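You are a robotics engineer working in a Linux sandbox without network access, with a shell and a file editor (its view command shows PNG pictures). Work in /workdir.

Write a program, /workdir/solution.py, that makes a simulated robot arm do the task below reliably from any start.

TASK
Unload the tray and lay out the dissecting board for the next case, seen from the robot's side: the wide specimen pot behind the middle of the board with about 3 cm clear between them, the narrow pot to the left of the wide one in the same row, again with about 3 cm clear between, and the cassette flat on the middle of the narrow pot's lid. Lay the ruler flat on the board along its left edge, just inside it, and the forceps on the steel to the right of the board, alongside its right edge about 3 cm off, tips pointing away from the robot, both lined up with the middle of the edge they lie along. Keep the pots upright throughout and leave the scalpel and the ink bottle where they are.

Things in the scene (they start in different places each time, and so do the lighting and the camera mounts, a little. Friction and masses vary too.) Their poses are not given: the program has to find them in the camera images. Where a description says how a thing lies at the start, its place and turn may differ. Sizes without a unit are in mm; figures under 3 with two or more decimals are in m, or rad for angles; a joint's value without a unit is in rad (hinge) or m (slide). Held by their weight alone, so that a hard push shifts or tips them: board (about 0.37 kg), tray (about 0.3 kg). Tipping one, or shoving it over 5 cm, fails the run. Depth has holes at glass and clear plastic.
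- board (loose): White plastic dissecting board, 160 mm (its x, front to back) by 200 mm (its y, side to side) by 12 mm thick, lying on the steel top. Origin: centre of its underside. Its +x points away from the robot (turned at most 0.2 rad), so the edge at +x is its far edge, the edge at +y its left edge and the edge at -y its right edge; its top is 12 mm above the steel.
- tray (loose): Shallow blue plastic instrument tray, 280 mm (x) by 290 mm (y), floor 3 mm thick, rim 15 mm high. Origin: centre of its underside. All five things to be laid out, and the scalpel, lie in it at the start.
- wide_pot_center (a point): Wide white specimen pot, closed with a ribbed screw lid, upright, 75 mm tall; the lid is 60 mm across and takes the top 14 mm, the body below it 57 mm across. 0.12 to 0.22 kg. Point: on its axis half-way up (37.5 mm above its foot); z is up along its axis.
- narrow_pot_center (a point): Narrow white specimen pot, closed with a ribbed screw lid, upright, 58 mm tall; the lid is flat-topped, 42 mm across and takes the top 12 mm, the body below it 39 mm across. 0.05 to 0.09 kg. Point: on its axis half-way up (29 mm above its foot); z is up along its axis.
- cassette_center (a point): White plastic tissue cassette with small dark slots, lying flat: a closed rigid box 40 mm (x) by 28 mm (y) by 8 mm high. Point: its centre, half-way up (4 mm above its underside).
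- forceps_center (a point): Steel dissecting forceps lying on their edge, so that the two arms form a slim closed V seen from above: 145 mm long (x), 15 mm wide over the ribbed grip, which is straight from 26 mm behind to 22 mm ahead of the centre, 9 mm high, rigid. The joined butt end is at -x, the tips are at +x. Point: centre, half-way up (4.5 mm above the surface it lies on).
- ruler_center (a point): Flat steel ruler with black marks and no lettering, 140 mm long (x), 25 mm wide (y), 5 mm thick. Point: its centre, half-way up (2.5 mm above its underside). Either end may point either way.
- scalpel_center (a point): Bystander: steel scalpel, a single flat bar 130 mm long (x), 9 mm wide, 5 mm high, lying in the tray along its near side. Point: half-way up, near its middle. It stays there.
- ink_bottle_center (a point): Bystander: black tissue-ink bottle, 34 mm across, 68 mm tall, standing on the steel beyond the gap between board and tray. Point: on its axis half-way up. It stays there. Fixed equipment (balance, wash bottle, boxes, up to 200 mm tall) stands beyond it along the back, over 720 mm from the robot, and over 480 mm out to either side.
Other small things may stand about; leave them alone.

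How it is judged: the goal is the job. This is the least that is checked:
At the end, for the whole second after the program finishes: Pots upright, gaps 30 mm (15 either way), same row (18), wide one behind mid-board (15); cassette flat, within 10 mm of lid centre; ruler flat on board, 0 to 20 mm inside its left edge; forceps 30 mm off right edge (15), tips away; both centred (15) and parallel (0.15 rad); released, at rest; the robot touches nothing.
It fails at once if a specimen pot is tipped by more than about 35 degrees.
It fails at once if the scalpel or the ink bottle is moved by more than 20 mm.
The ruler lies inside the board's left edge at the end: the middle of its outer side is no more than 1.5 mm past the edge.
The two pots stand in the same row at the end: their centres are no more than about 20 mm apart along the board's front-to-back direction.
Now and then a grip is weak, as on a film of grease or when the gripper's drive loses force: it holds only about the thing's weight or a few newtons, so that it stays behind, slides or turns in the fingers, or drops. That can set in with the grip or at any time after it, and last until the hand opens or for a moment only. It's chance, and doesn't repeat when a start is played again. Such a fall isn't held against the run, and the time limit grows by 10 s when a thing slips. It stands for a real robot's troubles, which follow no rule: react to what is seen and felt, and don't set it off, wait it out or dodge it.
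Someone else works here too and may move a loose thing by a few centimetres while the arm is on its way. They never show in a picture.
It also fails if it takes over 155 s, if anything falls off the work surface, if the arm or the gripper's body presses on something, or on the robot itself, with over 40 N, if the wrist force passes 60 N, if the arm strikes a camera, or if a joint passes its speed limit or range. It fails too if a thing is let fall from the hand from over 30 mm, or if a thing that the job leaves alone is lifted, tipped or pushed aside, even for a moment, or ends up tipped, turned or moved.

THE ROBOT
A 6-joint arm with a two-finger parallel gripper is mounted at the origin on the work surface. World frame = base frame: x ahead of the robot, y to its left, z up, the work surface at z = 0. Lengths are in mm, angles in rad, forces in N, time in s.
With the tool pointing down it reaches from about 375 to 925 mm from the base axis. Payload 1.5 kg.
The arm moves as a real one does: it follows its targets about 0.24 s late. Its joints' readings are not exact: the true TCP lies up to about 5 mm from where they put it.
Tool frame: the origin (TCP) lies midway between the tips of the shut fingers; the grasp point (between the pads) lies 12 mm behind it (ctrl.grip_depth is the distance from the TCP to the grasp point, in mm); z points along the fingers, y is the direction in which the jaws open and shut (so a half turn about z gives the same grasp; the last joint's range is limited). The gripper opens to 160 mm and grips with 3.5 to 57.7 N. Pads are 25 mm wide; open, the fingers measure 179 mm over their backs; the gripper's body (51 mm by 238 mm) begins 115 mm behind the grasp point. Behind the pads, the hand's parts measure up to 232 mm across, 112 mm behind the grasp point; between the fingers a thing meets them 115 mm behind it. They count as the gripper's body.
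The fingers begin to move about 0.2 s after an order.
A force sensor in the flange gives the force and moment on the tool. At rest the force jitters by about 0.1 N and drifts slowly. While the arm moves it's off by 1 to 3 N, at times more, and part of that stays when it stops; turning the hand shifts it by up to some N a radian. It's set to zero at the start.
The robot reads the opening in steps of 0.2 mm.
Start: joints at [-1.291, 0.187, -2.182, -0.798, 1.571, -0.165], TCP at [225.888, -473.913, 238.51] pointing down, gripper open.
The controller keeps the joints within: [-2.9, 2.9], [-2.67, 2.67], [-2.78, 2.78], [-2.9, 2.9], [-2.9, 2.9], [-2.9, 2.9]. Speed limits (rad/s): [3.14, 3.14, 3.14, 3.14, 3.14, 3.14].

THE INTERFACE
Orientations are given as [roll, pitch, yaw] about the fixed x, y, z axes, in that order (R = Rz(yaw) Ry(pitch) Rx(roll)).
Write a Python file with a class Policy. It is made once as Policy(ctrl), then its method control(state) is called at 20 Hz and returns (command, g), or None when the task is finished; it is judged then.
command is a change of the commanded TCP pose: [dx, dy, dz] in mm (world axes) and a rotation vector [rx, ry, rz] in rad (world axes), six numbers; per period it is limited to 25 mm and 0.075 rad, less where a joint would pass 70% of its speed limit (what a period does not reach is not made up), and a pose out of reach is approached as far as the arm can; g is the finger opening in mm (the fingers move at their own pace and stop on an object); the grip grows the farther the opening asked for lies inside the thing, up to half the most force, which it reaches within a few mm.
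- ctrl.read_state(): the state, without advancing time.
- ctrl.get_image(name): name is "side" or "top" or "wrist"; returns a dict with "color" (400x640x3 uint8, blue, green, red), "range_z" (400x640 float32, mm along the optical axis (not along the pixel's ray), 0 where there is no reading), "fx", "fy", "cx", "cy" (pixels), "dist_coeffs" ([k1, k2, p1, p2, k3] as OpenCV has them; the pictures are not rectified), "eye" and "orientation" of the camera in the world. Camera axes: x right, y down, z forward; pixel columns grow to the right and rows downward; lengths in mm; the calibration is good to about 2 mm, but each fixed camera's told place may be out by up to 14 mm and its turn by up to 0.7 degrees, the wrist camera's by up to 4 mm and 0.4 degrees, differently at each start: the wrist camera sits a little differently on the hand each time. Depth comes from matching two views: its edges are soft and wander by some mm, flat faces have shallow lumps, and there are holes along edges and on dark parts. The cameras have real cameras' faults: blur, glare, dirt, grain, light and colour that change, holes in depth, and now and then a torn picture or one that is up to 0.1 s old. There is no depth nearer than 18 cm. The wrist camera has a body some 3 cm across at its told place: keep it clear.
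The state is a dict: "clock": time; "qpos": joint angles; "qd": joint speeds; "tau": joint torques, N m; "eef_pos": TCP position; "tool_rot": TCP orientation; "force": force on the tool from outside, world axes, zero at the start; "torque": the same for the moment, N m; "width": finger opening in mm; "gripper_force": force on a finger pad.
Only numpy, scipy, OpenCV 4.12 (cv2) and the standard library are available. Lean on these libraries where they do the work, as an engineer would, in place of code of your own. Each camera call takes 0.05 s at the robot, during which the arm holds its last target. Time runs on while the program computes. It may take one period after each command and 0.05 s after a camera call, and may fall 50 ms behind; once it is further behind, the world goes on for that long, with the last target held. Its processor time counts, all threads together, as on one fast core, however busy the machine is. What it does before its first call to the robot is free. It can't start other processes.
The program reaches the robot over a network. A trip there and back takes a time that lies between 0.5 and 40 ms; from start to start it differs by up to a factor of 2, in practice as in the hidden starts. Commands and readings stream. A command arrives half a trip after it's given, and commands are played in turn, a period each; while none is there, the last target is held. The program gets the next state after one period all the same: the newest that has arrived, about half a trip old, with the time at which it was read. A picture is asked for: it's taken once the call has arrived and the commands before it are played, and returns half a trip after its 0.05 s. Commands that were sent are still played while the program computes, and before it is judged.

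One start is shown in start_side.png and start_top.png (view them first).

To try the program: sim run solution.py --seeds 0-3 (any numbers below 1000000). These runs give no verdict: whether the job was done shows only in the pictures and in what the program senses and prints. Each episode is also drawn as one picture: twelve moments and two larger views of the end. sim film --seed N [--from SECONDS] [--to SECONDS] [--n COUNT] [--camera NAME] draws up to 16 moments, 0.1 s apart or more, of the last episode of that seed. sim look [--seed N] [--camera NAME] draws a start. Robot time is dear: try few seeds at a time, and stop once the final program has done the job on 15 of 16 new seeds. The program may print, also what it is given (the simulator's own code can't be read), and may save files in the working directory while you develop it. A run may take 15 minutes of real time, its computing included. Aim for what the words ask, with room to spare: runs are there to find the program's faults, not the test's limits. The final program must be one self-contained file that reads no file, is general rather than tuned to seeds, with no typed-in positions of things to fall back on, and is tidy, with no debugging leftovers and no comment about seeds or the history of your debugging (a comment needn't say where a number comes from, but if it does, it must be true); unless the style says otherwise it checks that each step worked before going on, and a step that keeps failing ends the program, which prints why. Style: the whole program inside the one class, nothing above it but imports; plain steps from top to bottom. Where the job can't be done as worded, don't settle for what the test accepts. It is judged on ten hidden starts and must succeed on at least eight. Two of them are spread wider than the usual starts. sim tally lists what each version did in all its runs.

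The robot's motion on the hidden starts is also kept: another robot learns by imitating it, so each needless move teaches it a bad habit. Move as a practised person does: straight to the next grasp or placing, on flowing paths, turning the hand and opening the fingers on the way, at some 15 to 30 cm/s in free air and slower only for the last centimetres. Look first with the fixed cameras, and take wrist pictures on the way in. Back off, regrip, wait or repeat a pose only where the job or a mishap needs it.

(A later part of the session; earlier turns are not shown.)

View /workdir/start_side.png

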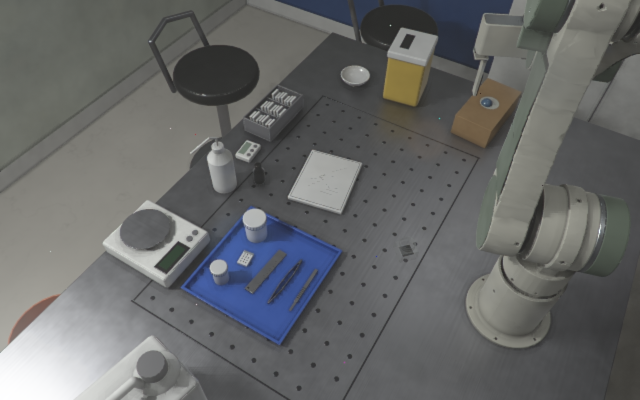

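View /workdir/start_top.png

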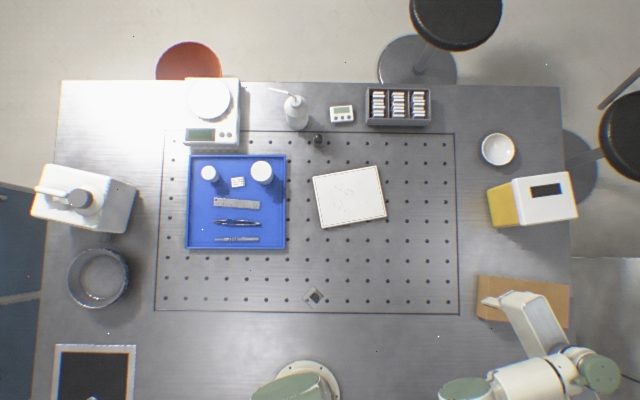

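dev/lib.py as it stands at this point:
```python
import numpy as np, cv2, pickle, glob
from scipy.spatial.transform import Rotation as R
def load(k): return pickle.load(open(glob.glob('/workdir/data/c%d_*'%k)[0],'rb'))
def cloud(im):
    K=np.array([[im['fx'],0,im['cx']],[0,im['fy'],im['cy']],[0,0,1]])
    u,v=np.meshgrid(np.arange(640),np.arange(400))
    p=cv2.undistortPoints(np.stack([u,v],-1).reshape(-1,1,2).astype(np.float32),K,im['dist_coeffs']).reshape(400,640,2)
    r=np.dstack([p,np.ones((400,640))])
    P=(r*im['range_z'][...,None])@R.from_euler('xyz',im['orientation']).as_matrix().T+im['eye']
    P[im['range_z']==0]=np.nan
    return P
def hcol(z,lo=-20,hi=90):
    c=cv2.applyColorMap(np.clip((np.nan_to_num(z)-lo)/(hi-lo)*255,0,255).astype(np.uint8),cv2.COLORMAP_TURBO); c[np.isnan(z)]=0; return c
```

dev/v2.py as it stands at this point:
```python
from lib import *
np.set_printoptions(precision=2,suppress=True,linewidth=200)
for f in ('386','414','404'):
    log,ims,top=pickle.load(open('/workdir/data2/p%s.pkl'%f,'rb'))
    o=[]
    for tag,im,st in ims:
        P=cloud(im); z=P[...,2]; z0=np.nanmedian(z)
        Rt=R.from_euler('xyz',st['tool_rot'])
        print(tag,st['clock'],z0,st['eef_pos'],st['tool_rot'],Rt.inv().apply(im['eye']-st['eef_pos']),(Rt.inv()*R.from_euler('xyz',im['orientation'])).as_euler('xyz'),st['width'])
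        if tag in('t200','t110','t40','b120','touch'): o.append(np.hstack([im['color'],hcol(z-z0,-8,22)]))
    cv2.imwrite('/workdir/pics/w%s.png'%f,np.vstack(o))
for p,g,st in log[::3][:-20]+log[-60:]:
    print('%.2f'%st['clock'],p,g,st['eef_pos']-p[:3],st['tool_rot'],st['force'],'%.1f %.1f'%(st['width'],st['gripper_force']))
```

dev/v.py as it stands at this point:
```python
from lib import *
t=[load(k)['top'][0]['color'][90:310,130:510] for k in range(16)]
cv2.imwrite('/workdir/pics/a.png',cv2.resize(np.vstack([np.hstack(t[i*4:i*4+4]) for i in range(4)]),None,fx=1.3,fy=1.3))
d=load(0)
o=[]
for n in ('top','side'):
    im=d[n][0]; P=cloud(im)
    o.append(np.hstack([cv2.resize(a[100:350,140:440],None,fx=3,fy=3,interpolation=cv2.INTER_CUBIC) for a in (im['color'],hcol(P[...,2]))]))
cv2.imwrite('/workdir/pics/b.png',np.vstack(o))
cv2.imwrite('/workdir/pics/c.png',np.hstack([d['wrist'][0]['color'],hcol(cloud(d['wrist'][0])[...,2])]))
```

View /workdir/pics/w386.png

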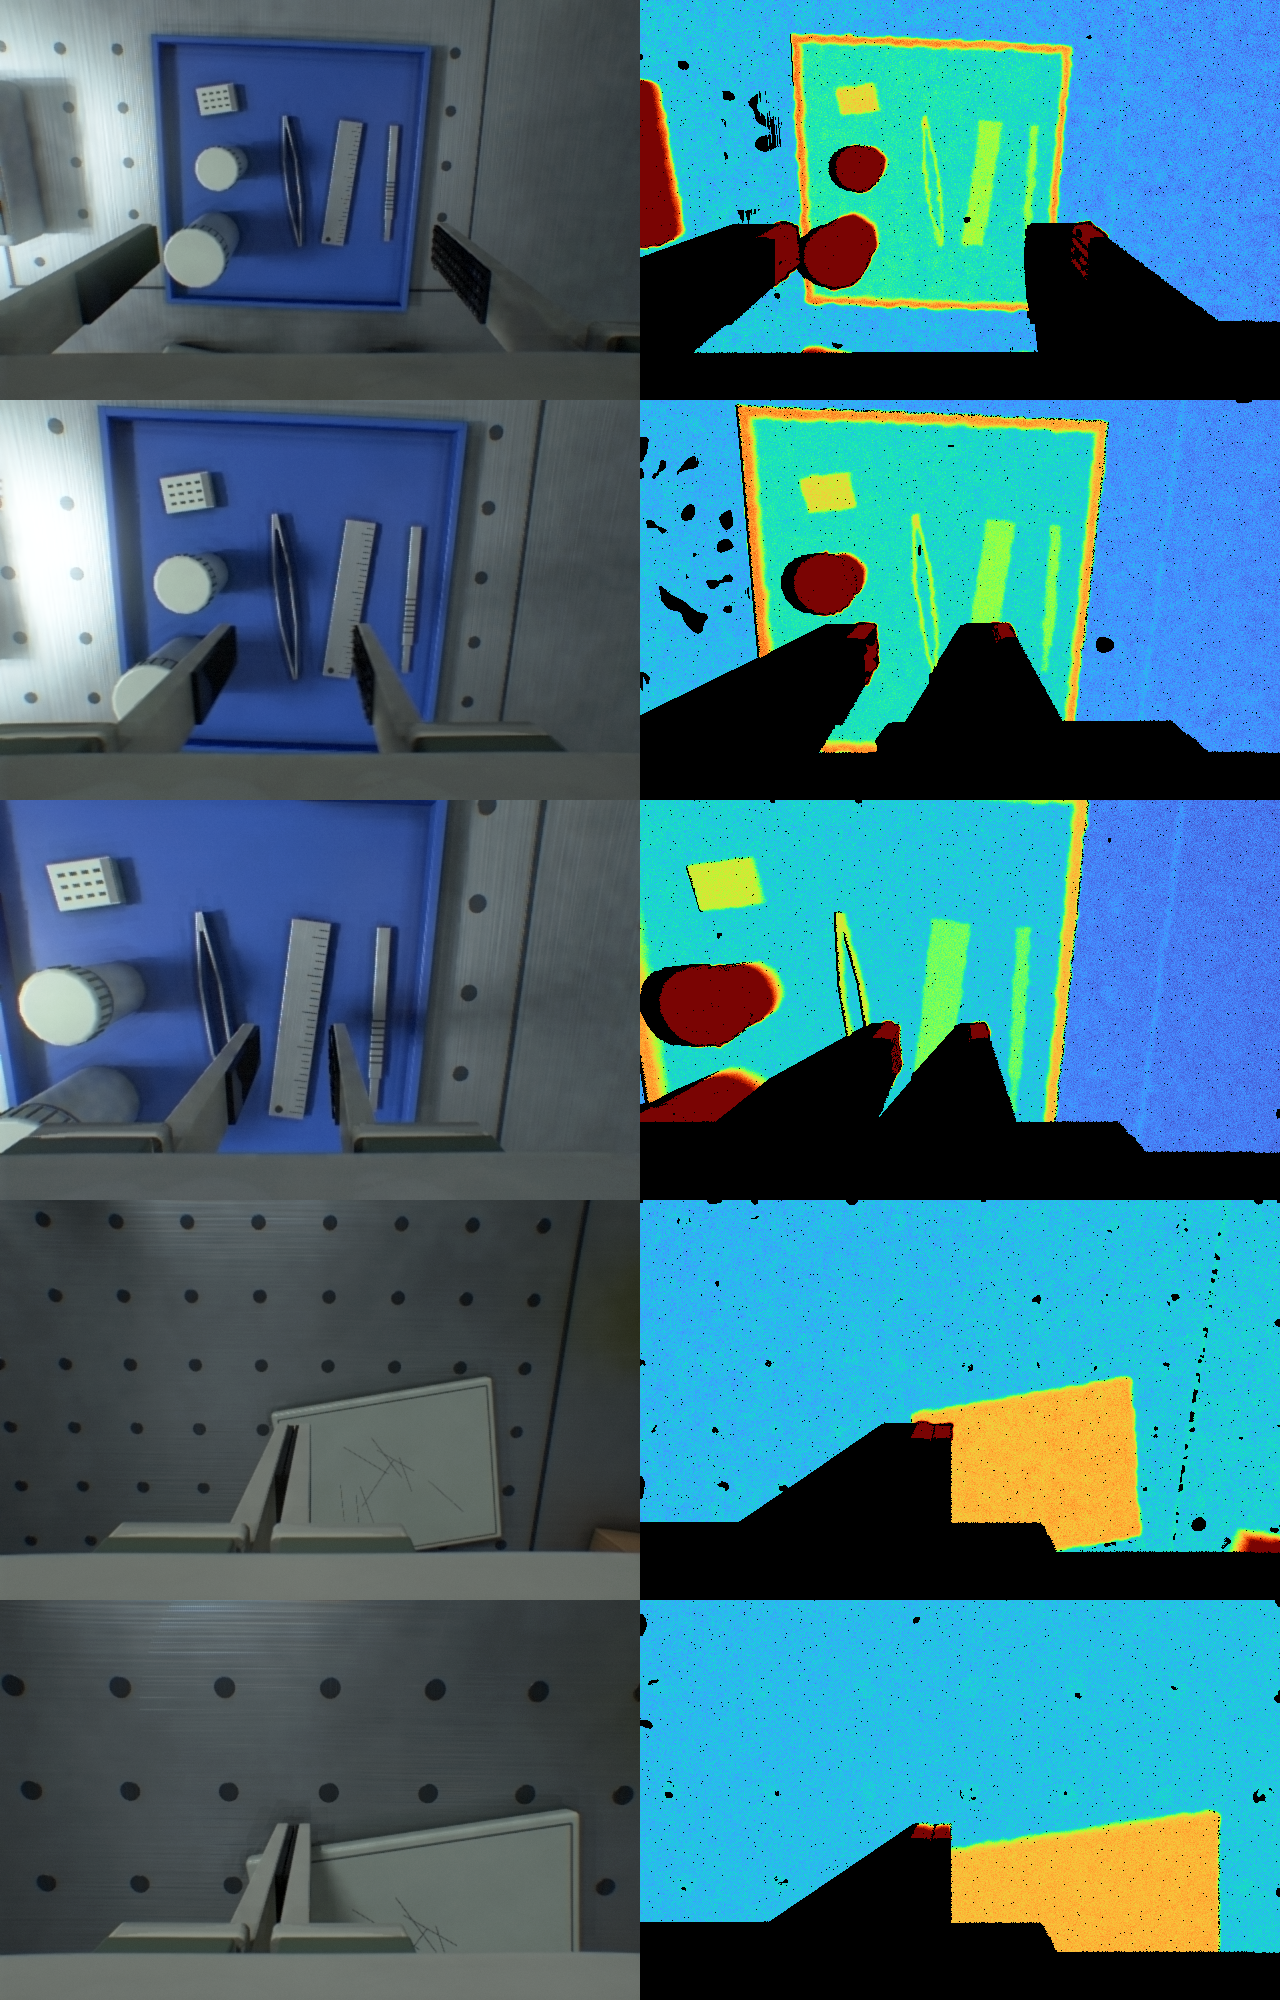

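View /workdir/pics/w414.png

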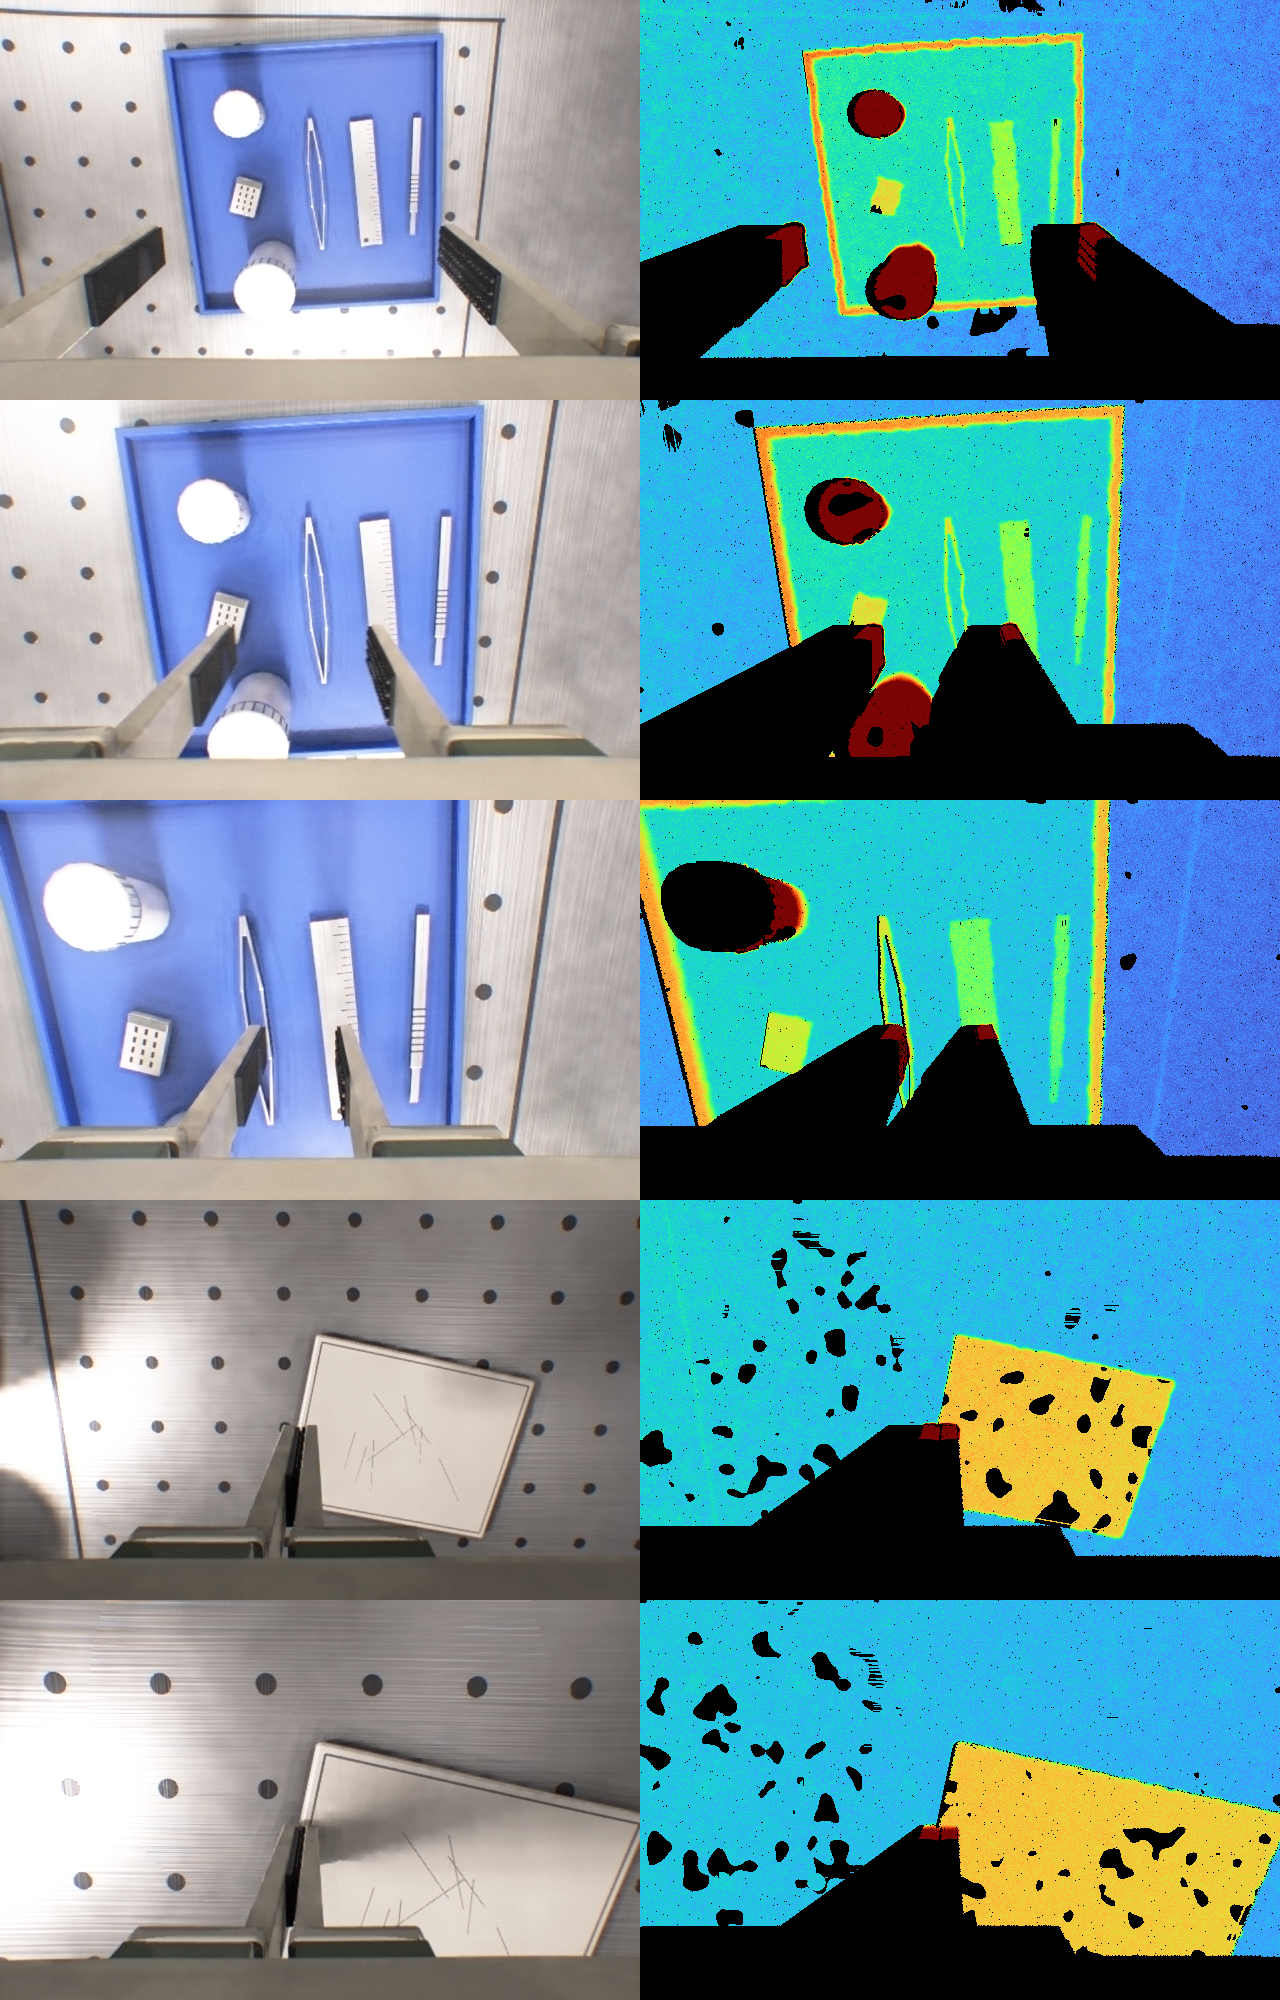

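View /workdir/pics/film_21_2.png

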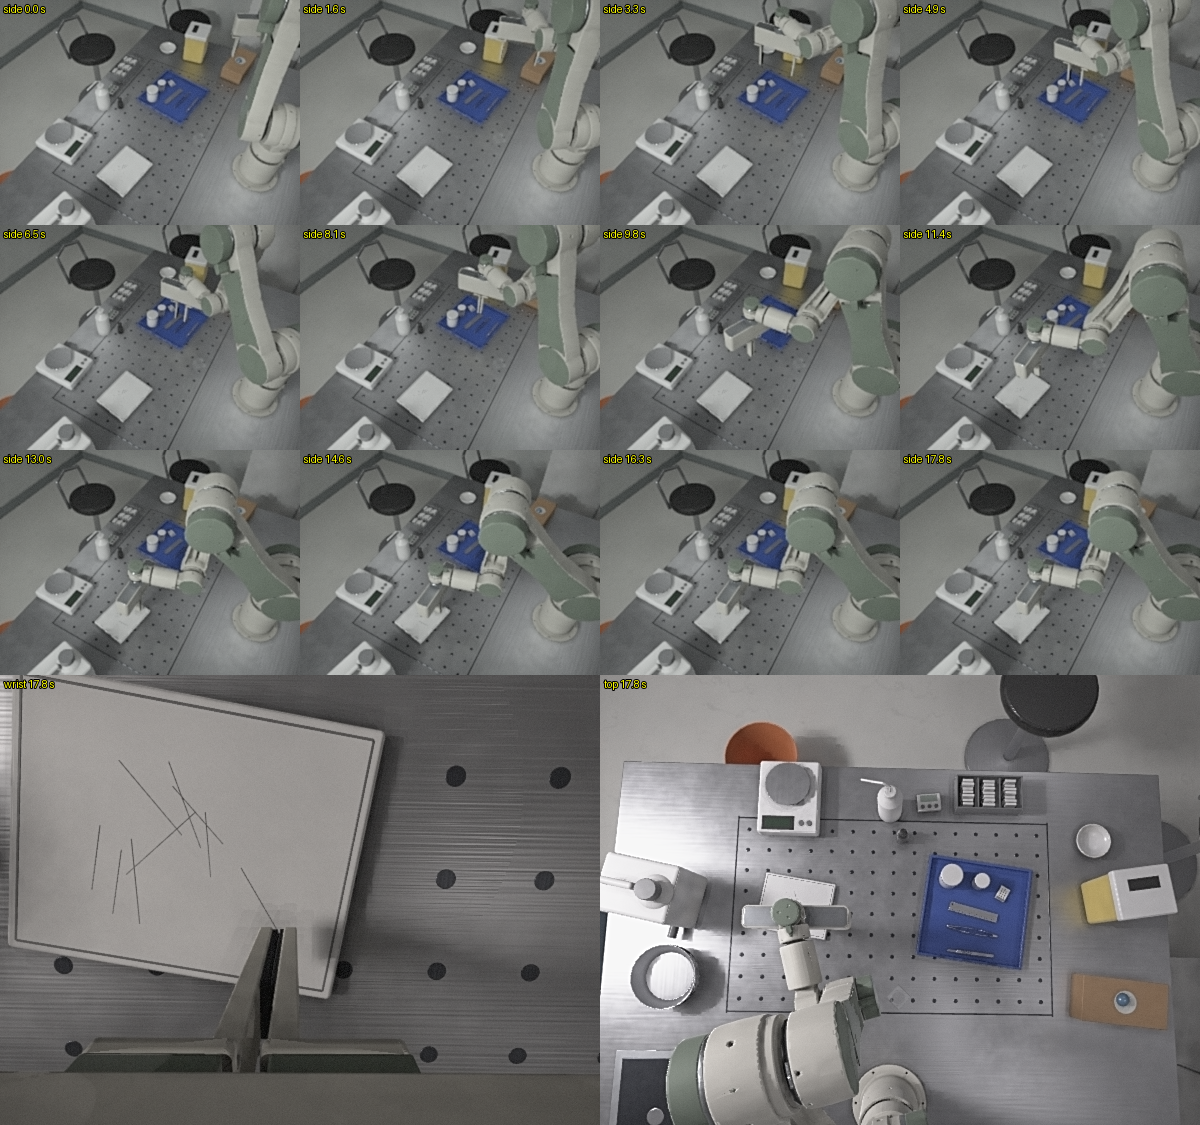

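```bash
cd /workdir; cat > dev/v3.py <<'E'
from lib import *
np.set_printoptions(precision=2,suppress=True,linewidth=200)
def tool(im,st):
    P=cloud(im); T=(P-st['eef_pos'])@R.from_euler('xyz',st['tool_rot']).as_matrix()
    return T
def rep(im,st):
    T=tool(im,st); w=st['width']/2; o=[]
    for s in(-1,1):
        m=(abs(T[...,0])<25)&(abs(T[...,1]-s*(w+3))<18)&(T[...,2]>-30)&(T[...,2]<15)
        q=T[m]; 
        if len(q)<10: o+= [0]*6; continue
        f=q[(q[:,0]>np.percentile(q[:,0],80)-2)]
        o+=[len(q),np.median(f[:,0]),np.percentile(s*f[:,1]-w,3),np.percentile(s*f[:,1]-w,97),np.percentile(f[:,2],90),np.percentile(f[:,2],98)]
    return np.array(o)
for k in range(16):
    d=load(k)
    for im in d['wrist'][1:]: print(k,rep(im,d['st']),np.nanmedian(cloud(im)[100:200,...,2]).round(1))
for f in ('386','414','404'):
    log,ims,top=pickle.load(open('/workdir/data2/p%s.pkl'%f,'rb'))
    for tag,im,st in ims:
        if tag in('t200','t110','t85','b120'): print(f,tag,rep(im,st))
o=[]
for k in (0,1,3,11):
    d=load(k); im=d['wrist'][1]; T=tool(im,d['st'])
    pl=np.zeros((400,800,3),np.uint8)
    m=(abs(T[...,0])<30)&(abs(abs(T[...,1])-83)<20)&(abs(T[...,2])<30)
    for x,y,z in T[m]:
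        pl[int(200+z*6),int(200+(abs(y)-80)*8+(y>0)*200)%800]=(255,255,255); pl[int(200+z*6),int(600+x*6)]=(0,255,0) if y>0 else (0,0,255)
    cv2.line(pl,(0,200),(800,200),(255,0,0))
    for x in(200,400,600):cv2.line(pl,(x,0),(x,400),(255,0,0))
    z=lambda a:cv2.resize(np.hstack([a[205:285,110:190],a[205:285,410:490]]),None,fx=5,fy=5,interpolation=0)
    o.append(np.hstack([z(im['color']),z(hcol(T[...,2],-25,25)),pl]))
cv2.imwrite('/workdir/pics/a.png',np.vstack(o))
o=[]
for f in ('386','414','404'):
    log,ims,top=pickle.load(open('/workdir/data2/p%s.pkl'%f,'rb'))
    for tag,im,st in ims:
        if tag in('t200','t110'):
            z=cloud(im)[...,2]; z-=np.nanmedian(z[100:200,250:400])
            b=(slice(100,300),slice(260,350))
            o.append(np.vstack([cv2.resize(a[b],None,fx=3.5,fy=3.5,interpolation=cv2.INTER_CUBIC) for a in (im['color'],hcol(z,-2,11))]))
cv2.imwrite('/workdir/pics/b.png',np.hstack(o))
E
python3 dev/v3.py
```

View /workdir/pics/a.png

View /workdir/pics/b.png

```text
0 [932.    11.11   3.18  12.27  -6.46  -1.36 539.    10.74  -3.71   6.    -5.1    0.57] 1.0
0 [776.    11.04   3.43  12.29  -7.12  -1.06 578.    10.97  -3.46   5.31  -5.13  -0.69] 1.0
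1 [1106.     10.55   -1.01    8.37   -5.99   -1.5   762.     10.7    -0.07    9.12   -4.85    0.3 ] 2.4
1 [1133.     10.25   -1.25    8.56   -6.23   -1.25  751.     10.46   -0.28    9.38   -4.15    1.98] 2.4
2 [810.    12.82   0.53   8.69  -6.91  -2.72 539.    12.09  -1.51   7.96  -3.81   1.68] 3.2
2 [789.    13.03   0.33   9.1   -7.02  -1.26 640.    12.41  -1.44   7.43  -5.49  -1.32] 3.2
3 [1206.     10.39   -1.19    8.4    -4.61    2.22  703.      9.78   -0.63    8.71   -4.39   -0.14] 1.7
3 [1201.     10.4    -0.91    8.44   -5.26   -0.05  704.      9.43   -0.16    8.75   -4.      0.13] 1.7
4 [1001.     13.47    0.18    9.36   -4.35    4.37  736.     13.99   -0.76    8.88   -1.6     3.35] -1.9
4 [951.    13.62   0.89   8.81  -3.03   0.86 734.    14.04  -0.63   8.41  -1.73   2.17] -1.9
5 [889.    15.77  -1.24   8.91  -3.26   4.12 627.    15.26   0.07   9.79  -2.02   2.68] -2.2
5 [958.    15.61  -0.55   9.06  -2.97   3.17 635.    15.16   0.37   9.61  -2.35   2.85] -2.2
6 [1047.     12.11   -0.15    8.61   -6.91   -0.97  661.     12.44    0.02    9.63   -5.92   -1.71] 2.4
6 [1045.     12.11   -0.75    8.57   -7.29   -2.52  641.     12.05    0.44    9.22   -4.76    2.43] 2.4
7 [1075.     12.53    0.89    9.99   -7.78    2.84  487.     12.72   -2.63    6.55   -6.48    0.82] 4.2
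7 [1083.     12.44    1.      9.58   -6.91   -0.94  568.     12.89   -2.16    7.06   -5.12   -1.55] 4.2
8 [1121.     13.31   -1.57    7.31   -6.16    0.6   696.     12.58    0.39    9.65   -5.02    0.76] 3.9
8 [1112.     13.39   -1.58    7.27   -6.05    1.63  700.     12.62    0.55   10.27   -5.02    0.56] 3.9
9 [1034.     12.2     1.65   10.95   -6.08   -0.26  616.     10.95   -2.78    6.59   -5.93   -1.35] 3.6
9 [931.    12.43   1.52  10.4   -6.21  -0.66 557.    11.27  -2.91   6.95  -6.65  -2.39] 3.6
10 [1048.     10.27    3.67   12.19   -3.46    3.33  638.     10.79   -3.33    5.3    -4.65    3.33] -1.8
10 [1049.     10.32    3.77   12.17   -2.35    5.08  673.     10.7    -3.64    5.68   -2.43    2.74] -1.8
11 [1111.     10.04   -1.27    7.77   -4.57    1.52  629.      9.69    0.49   10.2    -4.22    1.67] 2.7
11 [1164.      9.98   -1.37    7.91   -3.01    3.27  743.      9.25    0.19    9.51   -4.51    1.9 ] 2.6
12 [845.    14.44   0.96   9.65  -7.56   2.99 574.    13.49  -1.22   7.67  -5.93  -0.39] 3.7
12 [905.    13.8    0.96   9.63  -8.01  -0.08 530.    13.91  -1.29   8.35  -5.04   3.28] 3.7
13 [861.    12.65  -1.57   6.86  -5.76   1.18 644.    12.53   0.88  10.01  -5.99   0.  ] 4.4
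13 [985.    12.45  -1.52   6.93  -5.67   3.49 593.    12.69   0.99  10.93  -5.11   1.28] 4.4
14 [1064.     11.3     0.38    8.76   -5.28   -1.    668.     10.07    0.31    9.54   -3.78    4.09] -0.7
14 [1057.     11.27   -0.47    8.61   -5.95    0.23  643.     10.34    0.21   10.15   -2.59    1.39] -0.7
15 [1050.     12.89    4.39   13.1    -6.92    0.61  552.     13.51   -4.37    3.92   -6.08   -2.14] 4.4
15 [1057.     12.97    3.46   13.11   -7.32    0.82  560.     13.5    -4.18    4.39   -7.48   -2.96] 4.4
386 t200 [1179.     11.16    3.27   12.01   -6.52   -1.16  540.     11.11   -3.74    5.38   -4.63   -1.43]
386 t110 [512.    11.16   6.82  14.92  -5.89  -0.62 195.    11.31  -0.31   7.03  -4.13   0.94]
386 t85 [375.    11.55   4.44  12.4   -6.81  -3.07 205.    11.24  -2.74   4.46  -4.3    0.24]
386 b120 [445.    11.25  -5.32  12.68  -5.83  -2.69 445.    11.25 -13.16   4.84  -5.83  -2.69]
414 t200 [1117.     10.2    -0.91    8.68   -5.73   -1.11  763.     10.3    -0.63    9.09   -4.73    3.48]
414 t110 [633.    10.63   1.72  10.95  -7.01  -1.01 232.    11.05   3.19  10.58  -7.01  -2.2 ]
414 t85 [409.    11.04   0.5    8.68  -7.2   -1.65 212.    10.89   0.7    8.71  -6.85  -2.46]
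414 b120 [440.    10.85  -8.95   8.43  -6.72  -1.19 440.    10.85  -8.91   8.47  -6.72  -1.19]
404 t200 [1229.     10.54   -1.13    8.11   -5.18    0.59  735.      9.87   -0.39    8.93   -4.17    0.39]
404 t110 [734.    10.91   2.84  11.23  -5.61  -0.36 235.     9.97   2.02  10.55  -5.51   0.93]
404 t85 [483.    10.6    0.13   9.    -5.71   0.64 214.    10.24   0.41   7.4   -4.85   0.58]
404 b120 [462.    10.66  -8.1    8.82  -6.11  -2.6  462.    10.66  -9.3    7.62  -6.11  -2.6 ]
```

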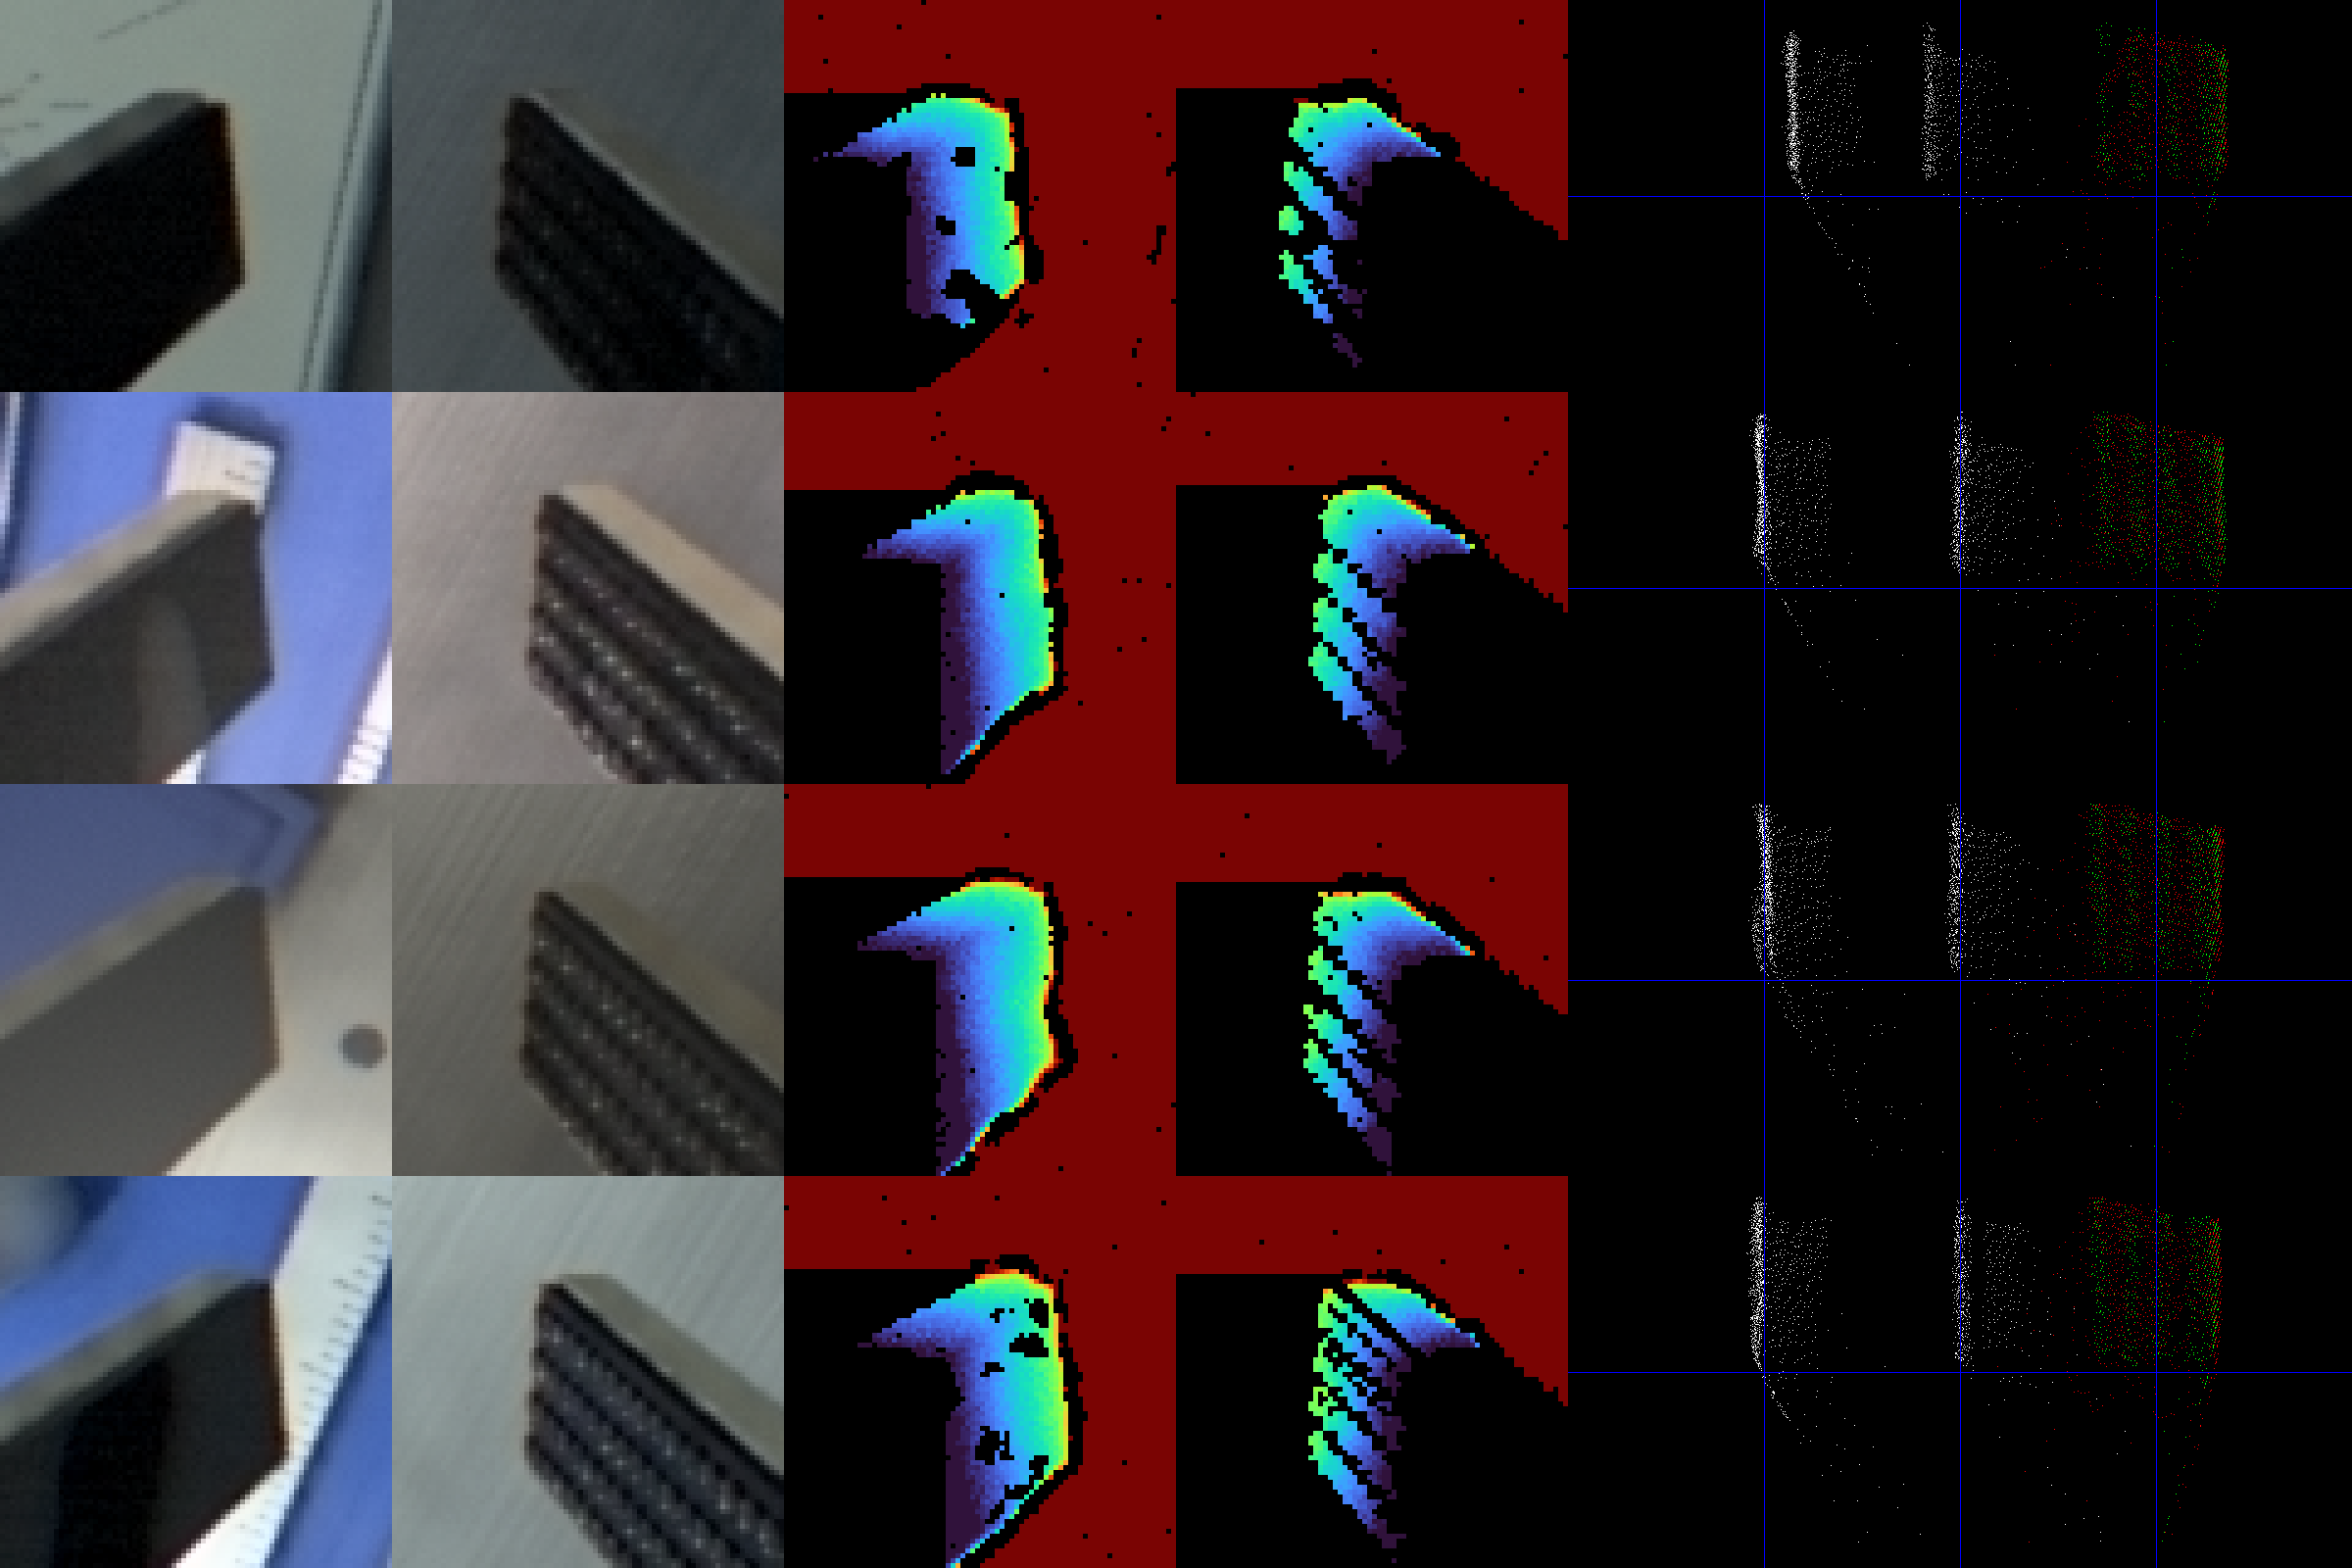

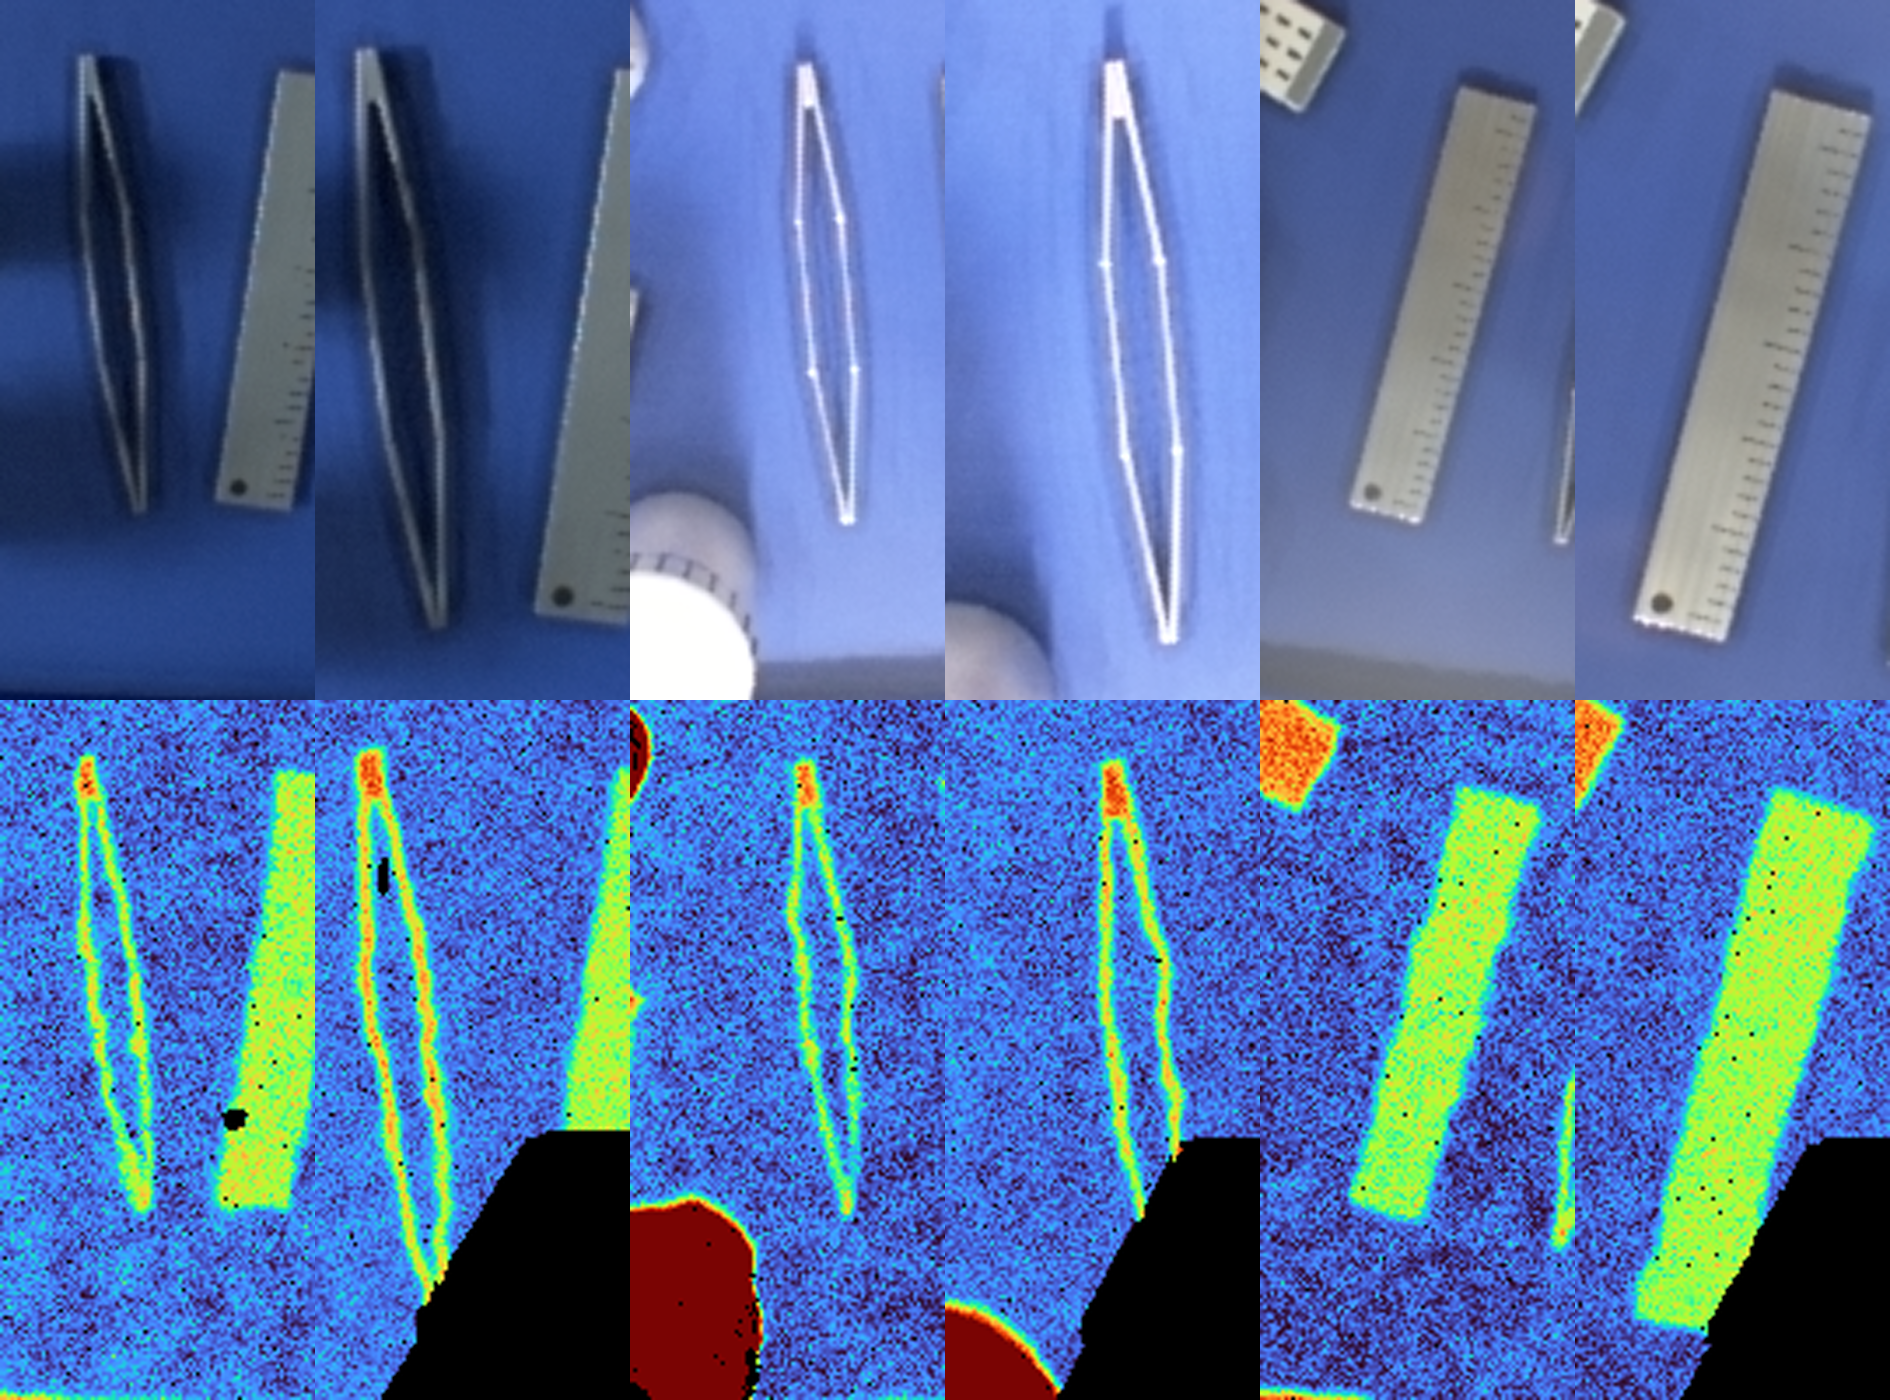

